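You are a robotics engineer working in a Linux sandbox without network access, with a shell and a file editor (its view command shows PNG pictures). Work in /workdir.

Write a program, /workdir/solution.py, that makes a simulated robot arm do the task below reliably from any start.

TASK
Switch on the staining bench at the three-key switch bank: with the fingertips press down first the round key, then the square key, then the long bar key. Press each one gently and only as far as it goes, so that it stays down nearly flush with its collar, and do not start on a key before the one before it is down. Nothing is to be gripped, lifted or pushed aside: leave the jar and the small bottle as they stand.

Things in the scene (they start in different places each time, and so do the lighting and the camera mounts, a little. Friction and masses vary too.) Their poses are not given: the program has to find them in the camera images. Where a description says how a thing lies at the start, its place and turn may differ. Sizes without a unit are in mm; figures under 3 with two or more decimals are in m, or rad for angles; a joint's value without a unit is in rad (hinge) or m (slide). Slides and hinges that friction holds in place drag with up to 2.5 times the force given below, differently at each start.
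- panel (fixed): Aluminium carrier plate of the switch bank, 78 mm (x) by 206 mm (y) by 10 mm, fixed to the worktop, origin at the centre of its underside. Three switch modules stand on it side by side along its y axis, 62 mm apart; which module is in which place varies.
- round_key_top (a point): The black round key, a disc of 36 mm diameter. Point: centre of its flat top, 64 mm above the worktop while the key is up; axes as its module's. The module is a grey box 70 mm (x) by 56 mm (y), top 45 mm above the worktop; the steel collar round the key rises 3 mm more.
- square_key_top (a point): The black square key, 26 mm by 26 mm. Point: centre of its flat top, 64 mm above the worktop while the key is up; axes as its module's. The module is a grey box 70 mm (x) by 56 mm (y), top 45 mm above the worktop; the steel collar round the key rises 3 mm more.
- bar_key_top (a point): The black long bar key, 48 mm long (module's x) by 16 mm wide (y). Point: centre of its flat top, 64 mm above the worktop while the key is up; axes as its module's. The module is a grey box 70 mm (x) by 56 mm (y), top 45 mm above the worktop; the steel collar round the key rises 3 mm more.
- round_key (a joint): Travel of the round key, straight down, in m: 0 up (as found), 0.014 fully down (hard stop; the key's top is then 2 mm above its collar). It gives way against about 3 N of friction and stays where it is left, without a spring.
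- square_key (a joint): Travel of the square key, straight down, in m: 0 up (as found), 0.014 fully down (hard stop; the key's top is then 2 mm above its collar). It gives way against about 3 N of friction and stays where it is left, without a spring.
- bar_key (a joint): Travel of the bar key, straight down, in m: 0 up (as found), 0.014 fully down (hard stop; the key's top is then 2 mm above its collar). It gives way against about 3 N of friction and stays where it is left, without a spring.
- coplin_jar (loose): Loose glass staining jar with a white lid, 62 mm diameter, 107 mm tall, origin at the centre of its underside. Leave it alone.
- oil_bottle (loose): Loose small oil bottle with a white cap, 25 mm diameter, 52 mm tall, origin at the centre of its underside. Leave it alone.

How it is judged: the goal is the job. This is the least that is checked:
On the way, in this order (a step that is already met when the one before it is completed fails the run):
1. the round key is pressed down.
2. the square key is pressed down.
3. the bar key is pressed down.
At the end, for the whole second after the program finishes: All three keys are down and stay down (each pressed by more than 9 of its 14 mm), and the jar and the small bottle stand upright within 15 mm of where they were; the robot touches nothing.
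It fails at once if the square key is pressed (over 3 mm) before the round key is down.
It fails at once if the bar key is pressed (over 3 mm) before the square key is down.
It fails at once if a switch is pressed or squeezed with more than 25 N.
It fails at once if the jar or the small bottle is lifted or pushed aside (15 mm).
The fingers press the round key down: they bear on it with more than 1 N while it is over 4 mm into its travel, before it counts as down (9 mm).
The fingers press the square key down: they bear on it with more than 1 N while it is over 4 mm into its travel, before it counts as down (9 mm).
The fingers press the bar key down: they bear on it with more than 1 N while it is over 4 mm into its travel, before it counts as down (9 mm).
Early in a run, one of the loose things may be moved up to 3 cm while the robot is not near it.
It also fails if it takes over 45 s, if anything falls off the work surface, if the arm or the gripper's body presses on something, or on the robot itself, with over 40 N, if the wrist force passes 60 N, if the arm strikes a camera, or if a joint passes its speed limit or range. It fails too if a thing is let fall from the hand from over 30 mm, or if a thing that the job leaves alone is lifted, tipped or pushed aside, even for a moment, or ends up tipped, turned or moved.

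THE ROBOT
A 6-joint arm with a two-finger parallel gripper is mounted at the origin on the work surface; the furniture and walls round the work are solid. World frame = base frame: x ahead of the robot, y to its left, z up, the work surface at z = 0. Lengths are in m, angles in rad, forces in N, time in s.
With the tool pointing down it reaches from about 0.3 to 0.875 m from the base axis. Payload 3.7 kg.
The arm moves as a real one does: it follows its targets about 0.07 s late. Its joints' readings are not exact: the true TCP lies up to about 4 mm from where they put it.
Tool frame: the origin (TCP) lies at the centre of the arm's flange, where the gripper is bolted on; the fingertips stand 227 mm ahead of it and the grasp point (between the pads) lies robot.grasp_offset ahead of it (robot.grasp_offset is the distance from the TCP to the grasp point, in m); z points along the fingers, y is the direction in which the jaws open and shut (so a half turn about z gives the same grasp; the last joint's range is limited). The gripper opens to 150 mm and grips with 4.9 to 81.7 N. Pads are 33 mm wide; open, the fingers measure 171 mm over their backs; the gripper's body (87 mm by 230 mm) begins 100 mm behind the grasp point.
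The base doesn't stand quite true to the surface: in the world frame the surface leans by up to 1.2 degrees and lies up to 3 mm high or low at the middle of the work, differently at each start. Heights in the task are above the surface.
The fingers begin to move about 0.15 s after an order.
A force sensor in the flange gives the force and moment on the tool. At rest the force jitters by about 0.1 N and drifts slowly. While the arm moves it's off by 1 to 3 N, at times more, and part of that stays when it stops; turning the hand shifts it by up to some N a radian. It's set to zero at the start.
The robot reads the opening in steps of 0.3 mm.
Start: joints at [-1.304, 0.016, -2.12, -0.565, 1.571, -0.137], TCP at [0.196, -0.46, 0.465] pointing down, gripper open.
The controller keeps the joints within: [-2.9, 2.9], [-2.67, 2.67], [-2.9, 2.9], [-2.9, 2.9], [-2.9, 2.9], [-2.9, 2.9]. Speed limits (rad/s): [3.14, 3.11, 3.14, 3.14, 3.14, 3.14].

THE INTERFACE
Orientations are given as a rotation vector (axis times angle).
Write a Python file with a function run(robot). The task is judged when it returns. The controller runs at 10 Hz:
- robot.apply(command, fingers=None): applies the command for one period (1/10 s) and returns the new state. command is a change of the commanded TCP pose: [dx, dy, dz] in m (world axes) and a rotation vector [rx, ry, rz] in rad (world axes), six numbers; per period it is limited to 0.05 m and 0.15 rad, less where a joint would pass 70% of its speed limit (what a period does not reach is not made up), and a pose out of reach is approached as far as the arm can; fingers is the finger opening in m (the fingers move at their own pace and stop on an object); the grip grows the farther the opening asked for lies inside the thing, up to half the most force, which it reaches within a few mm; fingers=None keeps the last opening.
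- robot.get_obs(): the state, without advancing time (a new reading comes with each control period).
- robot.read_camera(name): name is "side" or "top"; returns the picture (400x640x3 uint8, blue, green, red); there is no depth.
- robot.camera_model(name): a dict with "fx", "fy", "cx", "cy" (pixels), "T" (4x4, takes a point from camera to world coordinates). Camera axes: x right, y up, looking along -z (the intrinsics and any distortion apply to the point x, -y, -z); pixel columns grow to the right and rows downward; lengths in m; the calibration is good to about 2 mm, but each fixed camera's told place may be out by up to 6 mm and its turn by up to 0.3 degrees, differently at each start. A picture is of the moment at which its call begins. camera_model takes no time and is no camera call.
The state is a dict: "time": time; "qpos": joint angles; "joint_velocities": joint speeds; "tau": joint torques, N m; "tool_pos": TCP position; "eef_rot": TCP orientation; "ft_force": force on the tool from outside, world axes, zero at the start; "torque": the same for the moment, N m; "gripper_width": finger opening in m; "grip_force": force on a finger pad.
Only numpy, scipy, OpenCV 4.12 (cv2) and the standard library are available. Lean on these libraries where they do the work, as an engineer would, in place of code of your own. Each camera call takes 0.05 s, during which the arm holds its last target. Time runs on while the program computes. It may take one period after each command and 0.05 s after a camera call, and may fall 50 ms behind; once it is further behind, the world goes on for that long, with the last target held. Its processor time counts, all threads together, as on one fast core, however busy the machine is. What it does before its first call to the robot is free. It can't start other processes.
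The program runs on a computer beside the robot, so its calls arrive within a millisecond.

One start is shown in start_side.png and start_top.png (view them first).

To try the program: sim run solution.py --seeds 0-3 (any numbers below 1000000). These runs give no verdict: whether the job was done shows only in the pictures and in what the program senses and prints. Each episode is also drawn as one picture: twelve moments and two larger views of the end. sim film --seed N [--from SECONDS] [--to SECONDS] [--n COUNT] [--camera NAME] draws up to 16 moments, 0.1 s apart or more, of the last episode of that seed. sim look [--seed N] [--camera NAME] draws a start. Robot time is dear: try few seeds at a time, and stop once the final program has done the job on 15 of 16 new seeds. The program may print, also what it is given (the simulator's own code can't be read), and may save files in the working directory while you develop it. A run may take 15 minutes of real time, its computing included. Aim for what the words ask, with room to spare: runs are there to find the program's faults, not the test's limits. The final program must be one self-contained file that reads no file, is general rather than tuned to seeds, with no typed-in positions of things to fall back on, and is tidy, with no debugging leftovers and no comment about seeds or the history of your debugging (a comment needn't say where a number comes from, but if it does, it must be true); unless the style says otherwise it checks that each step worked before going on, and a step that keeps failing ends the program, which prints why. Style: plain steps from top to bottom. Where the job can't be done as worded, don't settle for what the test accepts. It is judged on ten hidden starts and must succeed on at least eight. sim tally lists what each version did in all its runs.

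View /workdir/start_side.png

View /workdir/start_top.png

```bash
cd /workdir; ls -la; sim --help; sim run --help; sim look --help; sim film --help
```

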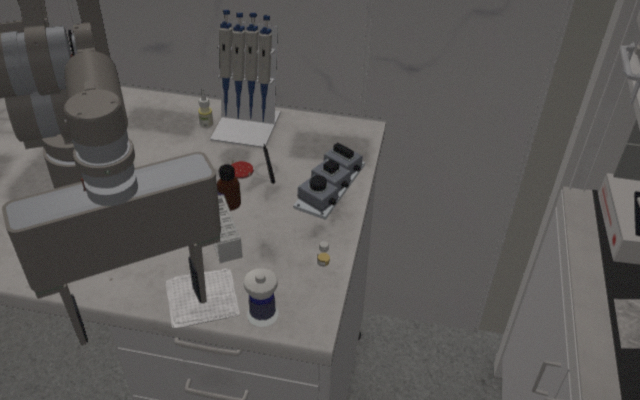

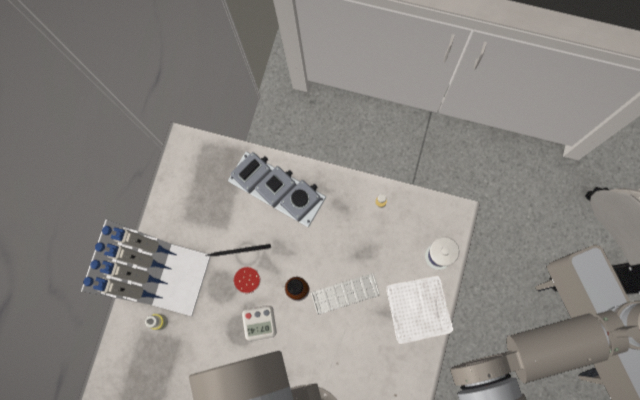

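```text
total 712
drwxr-xr-x  3 agent agent   4096 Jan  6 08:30 .
drwxr-xr-x 23 root  root    4096 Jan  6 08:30 ..
drwxr-xr-x  2 agent agent   4096 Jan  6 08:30 pics
-rw-r--r--  1 agent agent 364551 Jan  1  1970 start_side.png
-rw-r--r--  1 agent agent 344574 Jan  1  1970 start_top.png
usage: sim [-h] {run,look,film,tally} ...

positional arguments:
  {run,look,film,tally}

options:
  -h, --help            show this help message and exit
usage: sim run [-h] [--seeds SEEDS] [--film] program

positional arguments:
  program

options:
  -h, --help     show this help message and exit
  --seeds SEEDS
  --film
usage: sim look [-h] [--seed SEED] [--camera CAMERA]

options:
  -h, --help       show this help message and exit
  --seed SEED
  --camera CAMERA
usage: sim film [-h] [--seed SEED] [--from START] [--to STOP] [--n N]
                [--camera CAMERA]

options:
  -h, --help       show this help message and exit
  --seed SEED
  --from START
  --to STOP
  --n N
  --camera CAMERA
```

```bash
cd /workdir; for s in 1 2 3; do sim look --seed $s; done; ls pics; cat > probe.py <<'E'
import numpy as np, cv2, pickle, time
def run(robot):
    o=robot.get_obs(); print(o, robot.grasp_offset)
    d={}
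    for n in ("top","side"):
        m=robot.camera_model(n); print(n,m)
        d[n]=(m,[robot.read_camera(n) for _ in range(4)])
    pickle.dump(d,open("/workdir/data_%d.pkl"%int(abs(d['top'][0]['T'][0][3])*1e6),"wb"))
E
sim run probe.py --seeds 0-1; ls; python3 -c "import cv2,scipy;print(cv2.__version__,scipy.__version__)"; nproc
```

```text
picture: /workdir/pics/look_1.png
picture: /workdir/pics/look_2.png
picture: /workdir/pics/look_3.png
look_1.png
look_2.png
look_3.png
seed 0: ran (1.7 s)
  peaks (forces smoothed over 0.04 s; joint_speed as a share of its limit): {'wrist_N': 0.02, 'joint_speed': 0.0}
  printed:
    {'time': 0.0, 'qpos': array([-1.30380796,  0.01639457, -2.11960697, -0.56426906,  1.57080165,
           -0.13682558]), 'joint_velocities': array([ 0.00072012, -0.00045814, -0.00115063, -0.00136922, -0.00100126,
            0.00047763]), 'tau': array([-4.50185713e-02, -1.69487711e+01,  1.83041807e+01, -4.83490484e+00,
           -1.65840067e-02,  2.44207206e-02]), 'tool_pos': array([ 0.19648305, -0.45981278,  0.46508391]), 'eef_rot': array([-2.62127940e+00,  1.73048918e+00,  1.09948880e-03]), 'ft_force': array([0., 0., 0.]), 'torque': array([-8.81356897e-05, -1.24009731e-03,  7.50147761e-04]), 'grip_force': 0.0, 'gripper_width': 0.15009599999999998} 0.2154
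    top {'fx': 646.256213641601, 'fy': 646.256213641601, 'cx': 330.6392080000355, 'cy': 200.05981334483317, 'T': array([[ 2.58764395e-03,  9.83577929e-01, -1.80465402e-01,
             2.22782696e-01],
           [-9.99958396e-01,  9.66513396e-04, -9.07040923e-03,
            -6.53027643e-02],
           [-8.74703210e-03,  1.80481365e-01,  9.83539509e-01,
             1.36429342e+00],
           [ 0.00000000e+00,  0.00000000e+00,  0.00000000e+00,
             1.00000000e+00]])}
    side {'fx': 666.1534255923763, 'fy': 666.1534255923763, 'cx': 321.70270012306884, 'cy': 207.11095821619998, 'T': array([[ 0.99527378,  0.07841847, -0.05727695,  0.36496238],
           [-0.09510531,  0.66794448, -0.73810917, -1.04340601],
           [-0.01962357,  0.74006805,  0.67224564,  0.95043404],
           [ 0.        ,  0.        ,  0.        ,  1.        ]])}
seed 1: ran (1.7 s)
  peaks (forces smoothed over 0.04 s; joint_speed as a share of its limit): {'wrist_N': 0.05, 'joint_speed': 0.0}
  printed:
    {'time': 0.0, 'qpos': array([-1.30380394,  0.01619513, -2.1204653 , -0.56428596,  1.57079595,
           -0.13679412]), 'joint_velocities': array([-0.00010775, -0.0022075 , -0.00111941, -0.0005047 ,  0.00102278,
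            0.0009305 ]), 'tau': array([  0.33781436, -20.94966166,  16.81350207,  -4.81122066,
             0.07783473,   0.05738366]), 'tool_pos': array([ 0.19642382, -0.45958978,  0.464767  ]), 'eef_rot': array([-2.62090556e+00,  1.73029400e+00,  1.86296984e-03]), 'ft_force': array([0., 0., 0.]), 'torque': array([0.01437343, 0.00958174, 0.00541607]), 'grip_force': 0.0, 'gripper_width': 0.15009599999999998} 0.2154
    top {'fx': 646.256213641601, 'fy': 646.256213641601, 'cx': 330.6392080000355, 'cy': 200.05981334483317, 'T': array([[-0.01901034,  0.98993572, -0.14023509,  0.24458637],
           [-0.99980594, -0.01809733,  0.00778302, -0.05931926],
           [ 0.00516681,  0.14035583,  0.99008764,  1.36037796],
           [ 0.        ,  0.        ,  0.        ,  1.        ]])}
    side {'fx': 666.1534255923763, 'fy': 666.1534255923763, 'cx': 321.70270012306884, 'cy': 207.11095821619998, 'T': array([[ 0.99709424,  0.06847784, -0.0333745 ,  0.39849931],
           [-0.07188738,  0.70086933, -0.70965793, -1.02669642],
           [-0.02520468,  0.70999504,  0.70375547,  0.98361838],
           [ 0.        ,  0.        ,  0.        ,  1.        ]])}
2 run
data_222782.pkl
data_244586.pkl
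pics
probe.py
start_side.png
start_top.png
4.12.0 1.16.1
4
```

View /workdir/pics/look_1.png

View /workdir/pics/look_2.png

View /workdir/pics/look_3.png

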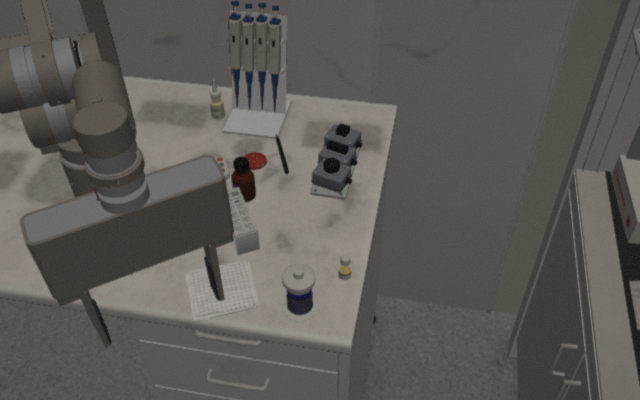

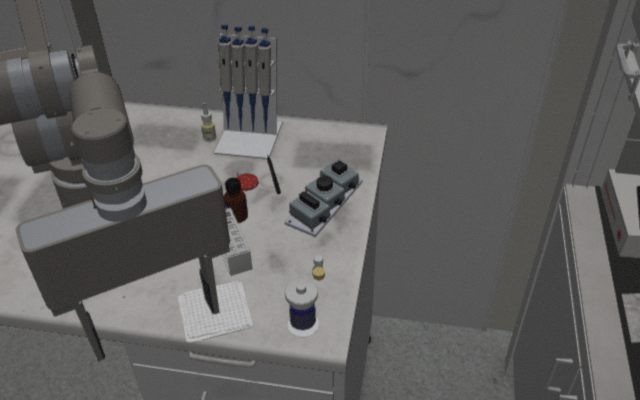

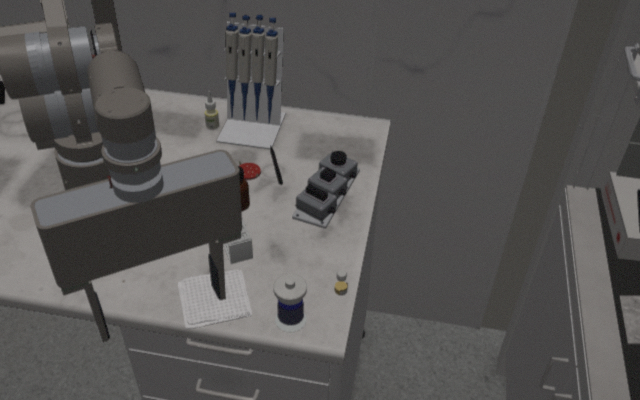

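```bash
cd /workdir; rm data_*; mkdir -p data; sed -i 's#/workdir/data_#/workdir/data/d_#; s/; print(o, robot.grasp_offset)//; s/; print(n,m)//' probe.py; sim run probe.py --seeds 0-11 | grep seed; cat > viz.py <<'E'
import numpy as np, cv2, pickle, glob, os
def proj(m,P):
    T=np.array(m['T']); c=(P-T[:3,3])@T[:3,:3]
    return np.stack([m['cx']+m['fx']*c[...,0]/-c[...,2], m['cy']+m['fy']*c[...,1]/c[...,2]],-1)
def rect(m,img,z,x0,x1,y0,y1,res):
    X,Y=np.meshgrid(np.arange(x0,x1,res),np.arange(y1,y0,-res))
    uv=proj(m,np.stack([X,Y,np.full_like(X,z)],-1)).astype(np.float32)
    return cv2.remap(img,uv[...,0],uv[...,1],cv2.INTER_CUBIC)
files=sorted(glob.glob('data/*.pkl'),key=os.path.getmtime)
if __name__=="__main__":
    ims=[]
    for f in files:
        d=pickle.load(open(f,'rb')); m,I=d['top']
        ims.append(rect(m,np.mean(I,0).astype(np.uint8),.064,.3,.7,-.15,.25,.001)[:400,:400])
    cv2.imwrite('pics/r.png',np.vstack([np.hstack(ims[i:i+4]) for i in (0,4,8)]))
    d=pickle.load(open(files[0],'rb')); m,I=d['top']
    cv2.imwrite('pics/full.png',rect(m,I[0],0,-.1,.8,-.55,.55,.001))
    print(np.std(np.array(I,float),0).mean())
E
python3 viz.py
```

View /workdir/pics/r.png

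View /workdir/pics/full.png

```text
seed 0: ran (1.7 s)
seed 1: ran (1.7 s)
seed 2: ran (1.7 s)
seed 3: ran (1.7 s)
seed 4: ran (1.7 s)
seed 5: ran (1.7 s)
seed 6: ran (1.7 s)
seed 7: ran (1.7 s)
seed 8: ran (1.7 s)
seed 9: ran (1.7 s)
seed 10: ran (1.7 s)
seed 11: ran (1.7 s)
0.8894388496350096
```

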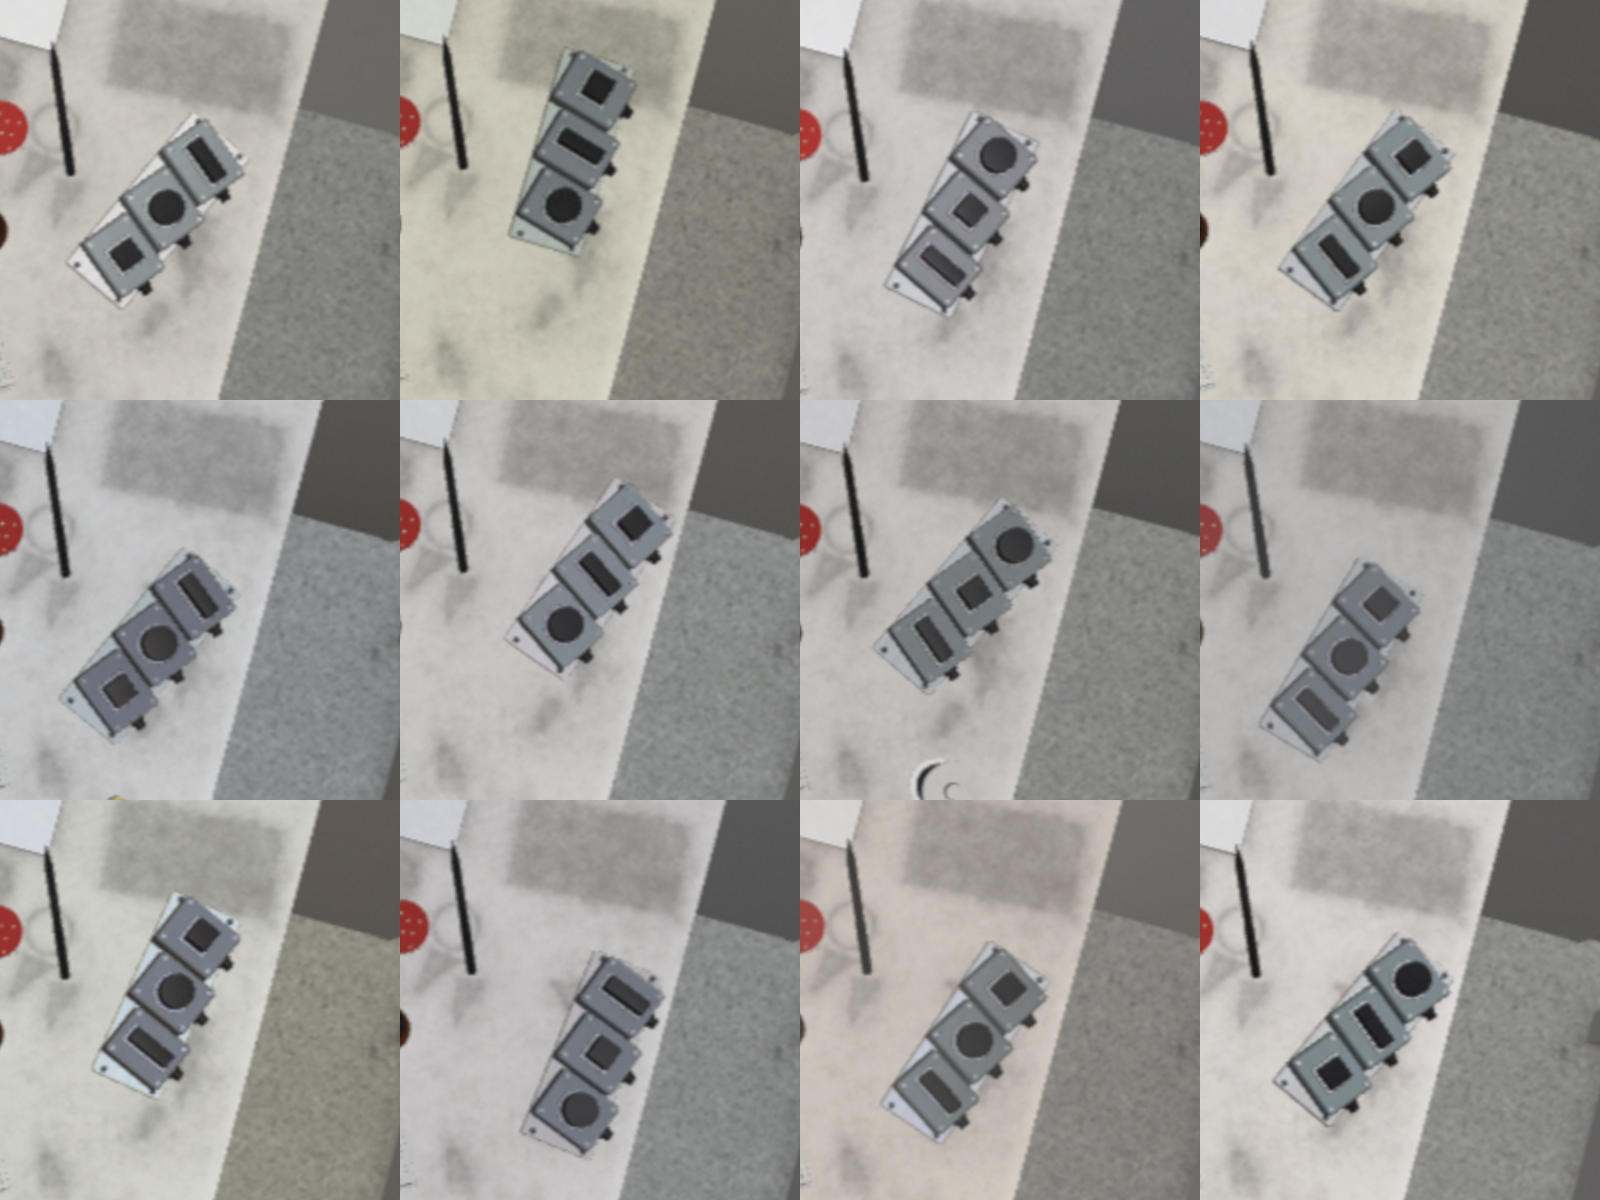

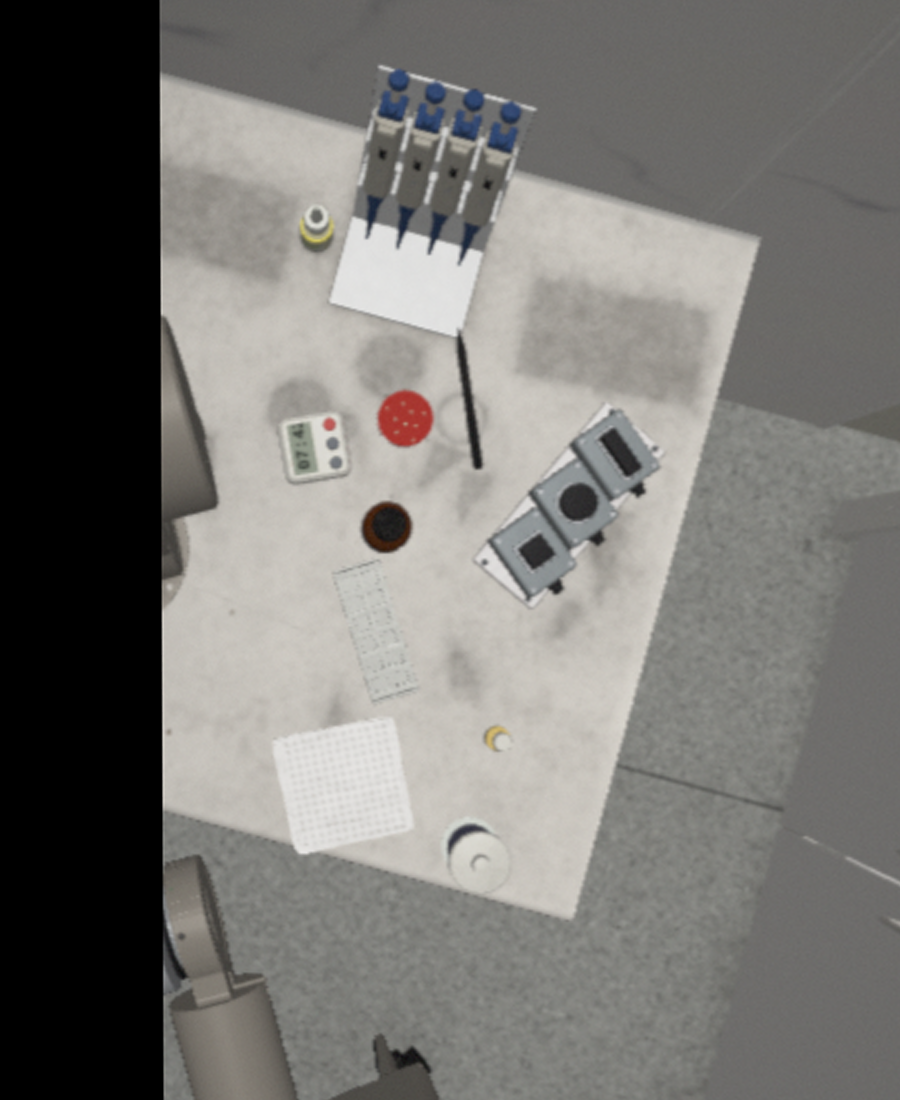

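```bash
cd /workdir; cat > det.py <<'E'
import itertools, time
import numpy as np, cv2
KEY_TOP=0.064; COLLAR=0.048; PITCH=0.062
def project(cam, p):
    T=np.asarray(cam["T"]); c=(np.asarray(p)-T[:3,3])@T[:3,:3]
    return np.stack([cam["cx"]-cam["fx"]*c[...,0]/c[...,2], cam["cy"]+cam["fy"]*c[...,1]/c[...,2]],-1)
def plan_view(cam,img,centre,half,res,z):
    n=int(round(half/res)); a=np.arange(-n,n+1)*res
    X,Y=np.meshgrid(centre[0]+a,centre[1]+a)
    uv=project(cam,np.stack([X,Y,np.full_like(X,z)],-1)).astype(np.float32)
    return cv2.remap(img,uv[...,0],uv[...,1],cv2.INTER_LINEAR,borderMode=cv2.BORDER_REPLICATE),np.stack([X,Y],-1)
E
cat > z.py <<'E'
from viz import *
ims=[]
for i in (1,2,7,10):
    d=pickle.load(open(files[i],'rb'))
    row=[]
    for n in ('top','side'):
        m,I=d[n]; u,v=proj(m,np.array([.49,.045 if i!=1 else .1,.05])).astype(int)
        row.append(cv2.resize(np.mean(I,0).astype(np.uint8)[v-50:v+50,u-65:u+65],None,fx=4,fy=4,interpolation=cv2.INTER_CUBIC))
    ims.append(np.hstack(row))
cv2.imwrite('pics/r.png',np.hstack([np.vstack(ims[:2]),np.vstack(ims[2:])]))
E
python3 z.py
cat > probe2.py <<'E'
import numpy as np, cv2, pickle
from scipy.spatial.transform import Rotation as R
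def run(robot):
    o=robot.get_obs(); pos=o['tool_pos'].copy(); rot=R.from_rotvec(o['eef_rot'])
    def go(tip,yaw,step=.03):
        nonlocal pos,rot
        g=np.array(tip)+[0,0,.227]; G=R.from_euler('xz',[np.pi,yaw])
        dv=(G*rot.inv()).as_rotvec(); d=g-pos
        n=int(max(np.linalg.norm(d)/step,np.linalg.norm(dv)/.08))+1
        for i in range(n): o=robot.apply(np.r_[d/n,dv/n],0.)
        pos,rot=g,G
        for i in range(5): o=robot.apply(np.zeros(6))
        print(o['time'],o['tool_pos']-g,(R.from_rotvec(o['eef_rot'])*G.inv()).as_rotvec(),o['qpos'],o['ft_force'],o['gripper_width'],o['grip_force'])
        return o
    out=[]
    def snap(o):
        out.append((o,{n:(robot.camera_model(n),robot.read_camera(n)) for n in('top','side')}))
    snap(o)
    go([.42,-.25,.24],0)
    snap(go([.467,.042,.24],.6))
    snap(go([.467,.042,.10],.6))
    pickle.dump(out,open('/workdir/p2.pkl','wb'))
    base=robot.get_obs()['ft_force'].copy()
    robot.apply([0,0,-.02,0,0,0]);
    for i in range(5): o=robot.apply(np.zeros(6))
    base=o['ft_force'].copy(); z=.08
    for i in range(60):
        o=robot.apply([0,0,-.0007,0,0,0]); z-=.0007
        f=o['ft_force']-base
        print("%.1f %.2f"%(z*1e3,(o['tool_pos'][2]-.227)*1e3),f.round(2),(o['torque']).round(2))
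        if f[2]>12: break
    for i in range(4):
        o=robot.apply(np.zeros(6)); print("hold %.2f"%((o['tool_pos'][2]-.227)*1e3),(o['ft_force']-base).round(2))
    snap(o)
    robot.apply([0,0,.02,0,0,0]);robot.apply([0,0,.03,0,0,0]);
    for i in range(4): o=robot.apply(np.zeros(6))
    snap(o)
    pickle.dump(out,open('/workdir/p2.pkl','wb'))
E
sim run probe2.py --seeds 0
```

View /workdir/pics/r.png

```text
seed 0: ran (11.6 s)
  peaks (forces smoothed over 0.04 s; joint_speed as a share of its limit): {'wrist_N': 27.62, 'joint_speed': 0.42}
  printed:
    2.1 [-0.00016942 -0.00046347  0.00037485] [-0.00028716 -0.00124352 -0.00112857] [-0.67794367 -0.01376994 -2.14315043 -0.55973312  1.57135195 -0.67681478] [-6.95448619 -2.76021529 -0.37806974] 0.000318 0.0
    3.6 [-3.72686920e-05 -1.09001249e-03  8.77580174e-05] [ 0.00025751 -0.00017945 -0.00230306] [-0.05867592 -0.06367336 -2.19043971 -0.55613438  1.57106372 -0.65637284] [-8.95597178 -6.56973291 -0.18505057] 0.000318 0.0
    4.7 [ 3.22557533e-04 -7.17571051e-05  2.92668732e-03] [-0.00013102 -0.00697599 -0.0002494 ] [-0.05643976  0.27585977 -2.42957199 -1.14160774  1.57105816 -0.65618945] [-8.658398   -6.69100319 -0.02251785] 0.000318 0.0
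    79.3 81.23 [-0.12 -0.2  -0.03] [-0.2   0.29  0.1 ]
    78.6 80.64 [-0.1  -0.33  0.11] [-0.2   0.29  0.1 ]
    77.9 79.49 [ 0.08 -0.09  0.17] [-0.21  0.27  0.07]
    77.2 78.31 [0.3  0.1  0.11] [-0.22  0.26  0.1 ]
    76.5 77.41 [ 0.42 -0.11  0.44] [-0.22  0.28  0.09]
    75.8 76.60 [0.87 0.15 0.54] [-0.21  0.27  0.11]
    75.1 75.87 [0.47 0.54 0.35] [-0.19  0.26  0.09]
    74.4 75.13 [0.59 0.18 0.37] [-0.22  0.26  0.1 ]
    73.7 74.42 [0.34 0.03 0.22] [-0.2   0.28  0.11]
    73.0 73.72 [ 0.49 -0.03  0.22] [-0.21  0.27  0.1 ]
    72.3 73.01 [0.47 0.26 0.47] [-0.19  0.29  0.09]
    71.6 72.32 [ 0.41 -0.07  0.54] [-0.2   0.29  0.1 ]
    70.9 71.61 [0.58 0.31 0.49] [-0.2   0.28  0.07]
    70.2 70.90 [0.16 0.31 0.58] [-0.2   0.28  0.09]
    69.5 70.20 [-0.04  0.08  0.88] [-0.19  0.29  0.1 ]
    68.8 69.52 [-0.37  0.63  2.35] [-0.17  0.33  0.11]
    68.1 69.01 [-3.21  0.6   5.9 ] [-0.13  1.1   0.11]
    67.4 68.37 [-3.06  0.76  5.79] [-0.09  1.09  0.12]
    66.7 67.65 [-2.84  0.42  5.75] [-0.11  1.08  0.11]
    66.0 66.95 [-2.87  0.21  6.  ] [-0.12  1.1   0.12]
    65.3 66.25 [-2.62  0.05  5.88] [-0.11  1.08  0.1 ]
    64.6 65.55 [-2.62  0.42  5.79] [-0.1   1.07  0.11]
    63.9 64.86 [-2.64  0.58  5.79] [-0.06  1.07  0.11]
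    63.2 64.15 [-2.35  0.9   5.72] [-0.05  1.07  0.11]
    62.5 63.45 [-2.64  0.81  5.83] [-0.07  1.05  0.1 ]
    61.8 62.75 [-2.71  0.61  5.94] [-0.08  1.06  0.11]
    61.1 62.05 [-2.28  1.12  6.12] [-0.02  1.05  0.12]
    60.4 61.35 [-2.56  0.62  5.95] [-0.02  1.08  0.09]
    59.7 60.65 [-2.57  0.58  5.94] [-0.04  1.07  0.11]
    59.0 59.95 [-2.93  0.32  6.16] [-0.05  1.08  0.11]
    58.3 59.26 [-2.54  0.8   6.08] [-0.01  1.05  0.11]
    57.6 58.57 [-2.76  0.59  6.07] [0.   1.07 0.12]
    56.9 57.86 [-2.76  0.64  6.03] [-0.01  1.06  0.11]
    56.2 57.16 [-2.63  0.63  6.  ] [0.01 1.06 0.11]
    55.5 56.45 [-2.99  0.69  5.81] [0.01 1.05 0.12]
    54.8 55.76 [-2.96  0.64  6.08] [0.04 1.06 0.11]
    54.1 55.35 [-12.86   1.18  22.51] [0.17 3.65 0.13]
    hold 55.33 [-13.3    0.99  24.29]
    hold 55.33 [-13.19   0.91  24.27]
    hold 55.32 [-12.99   0.89  24.15]
    hold 55.32 [-13.45   0.93  24.07]
seed 0 drawn, picture: /workdir/pics/film_15_0.png
1 run
```

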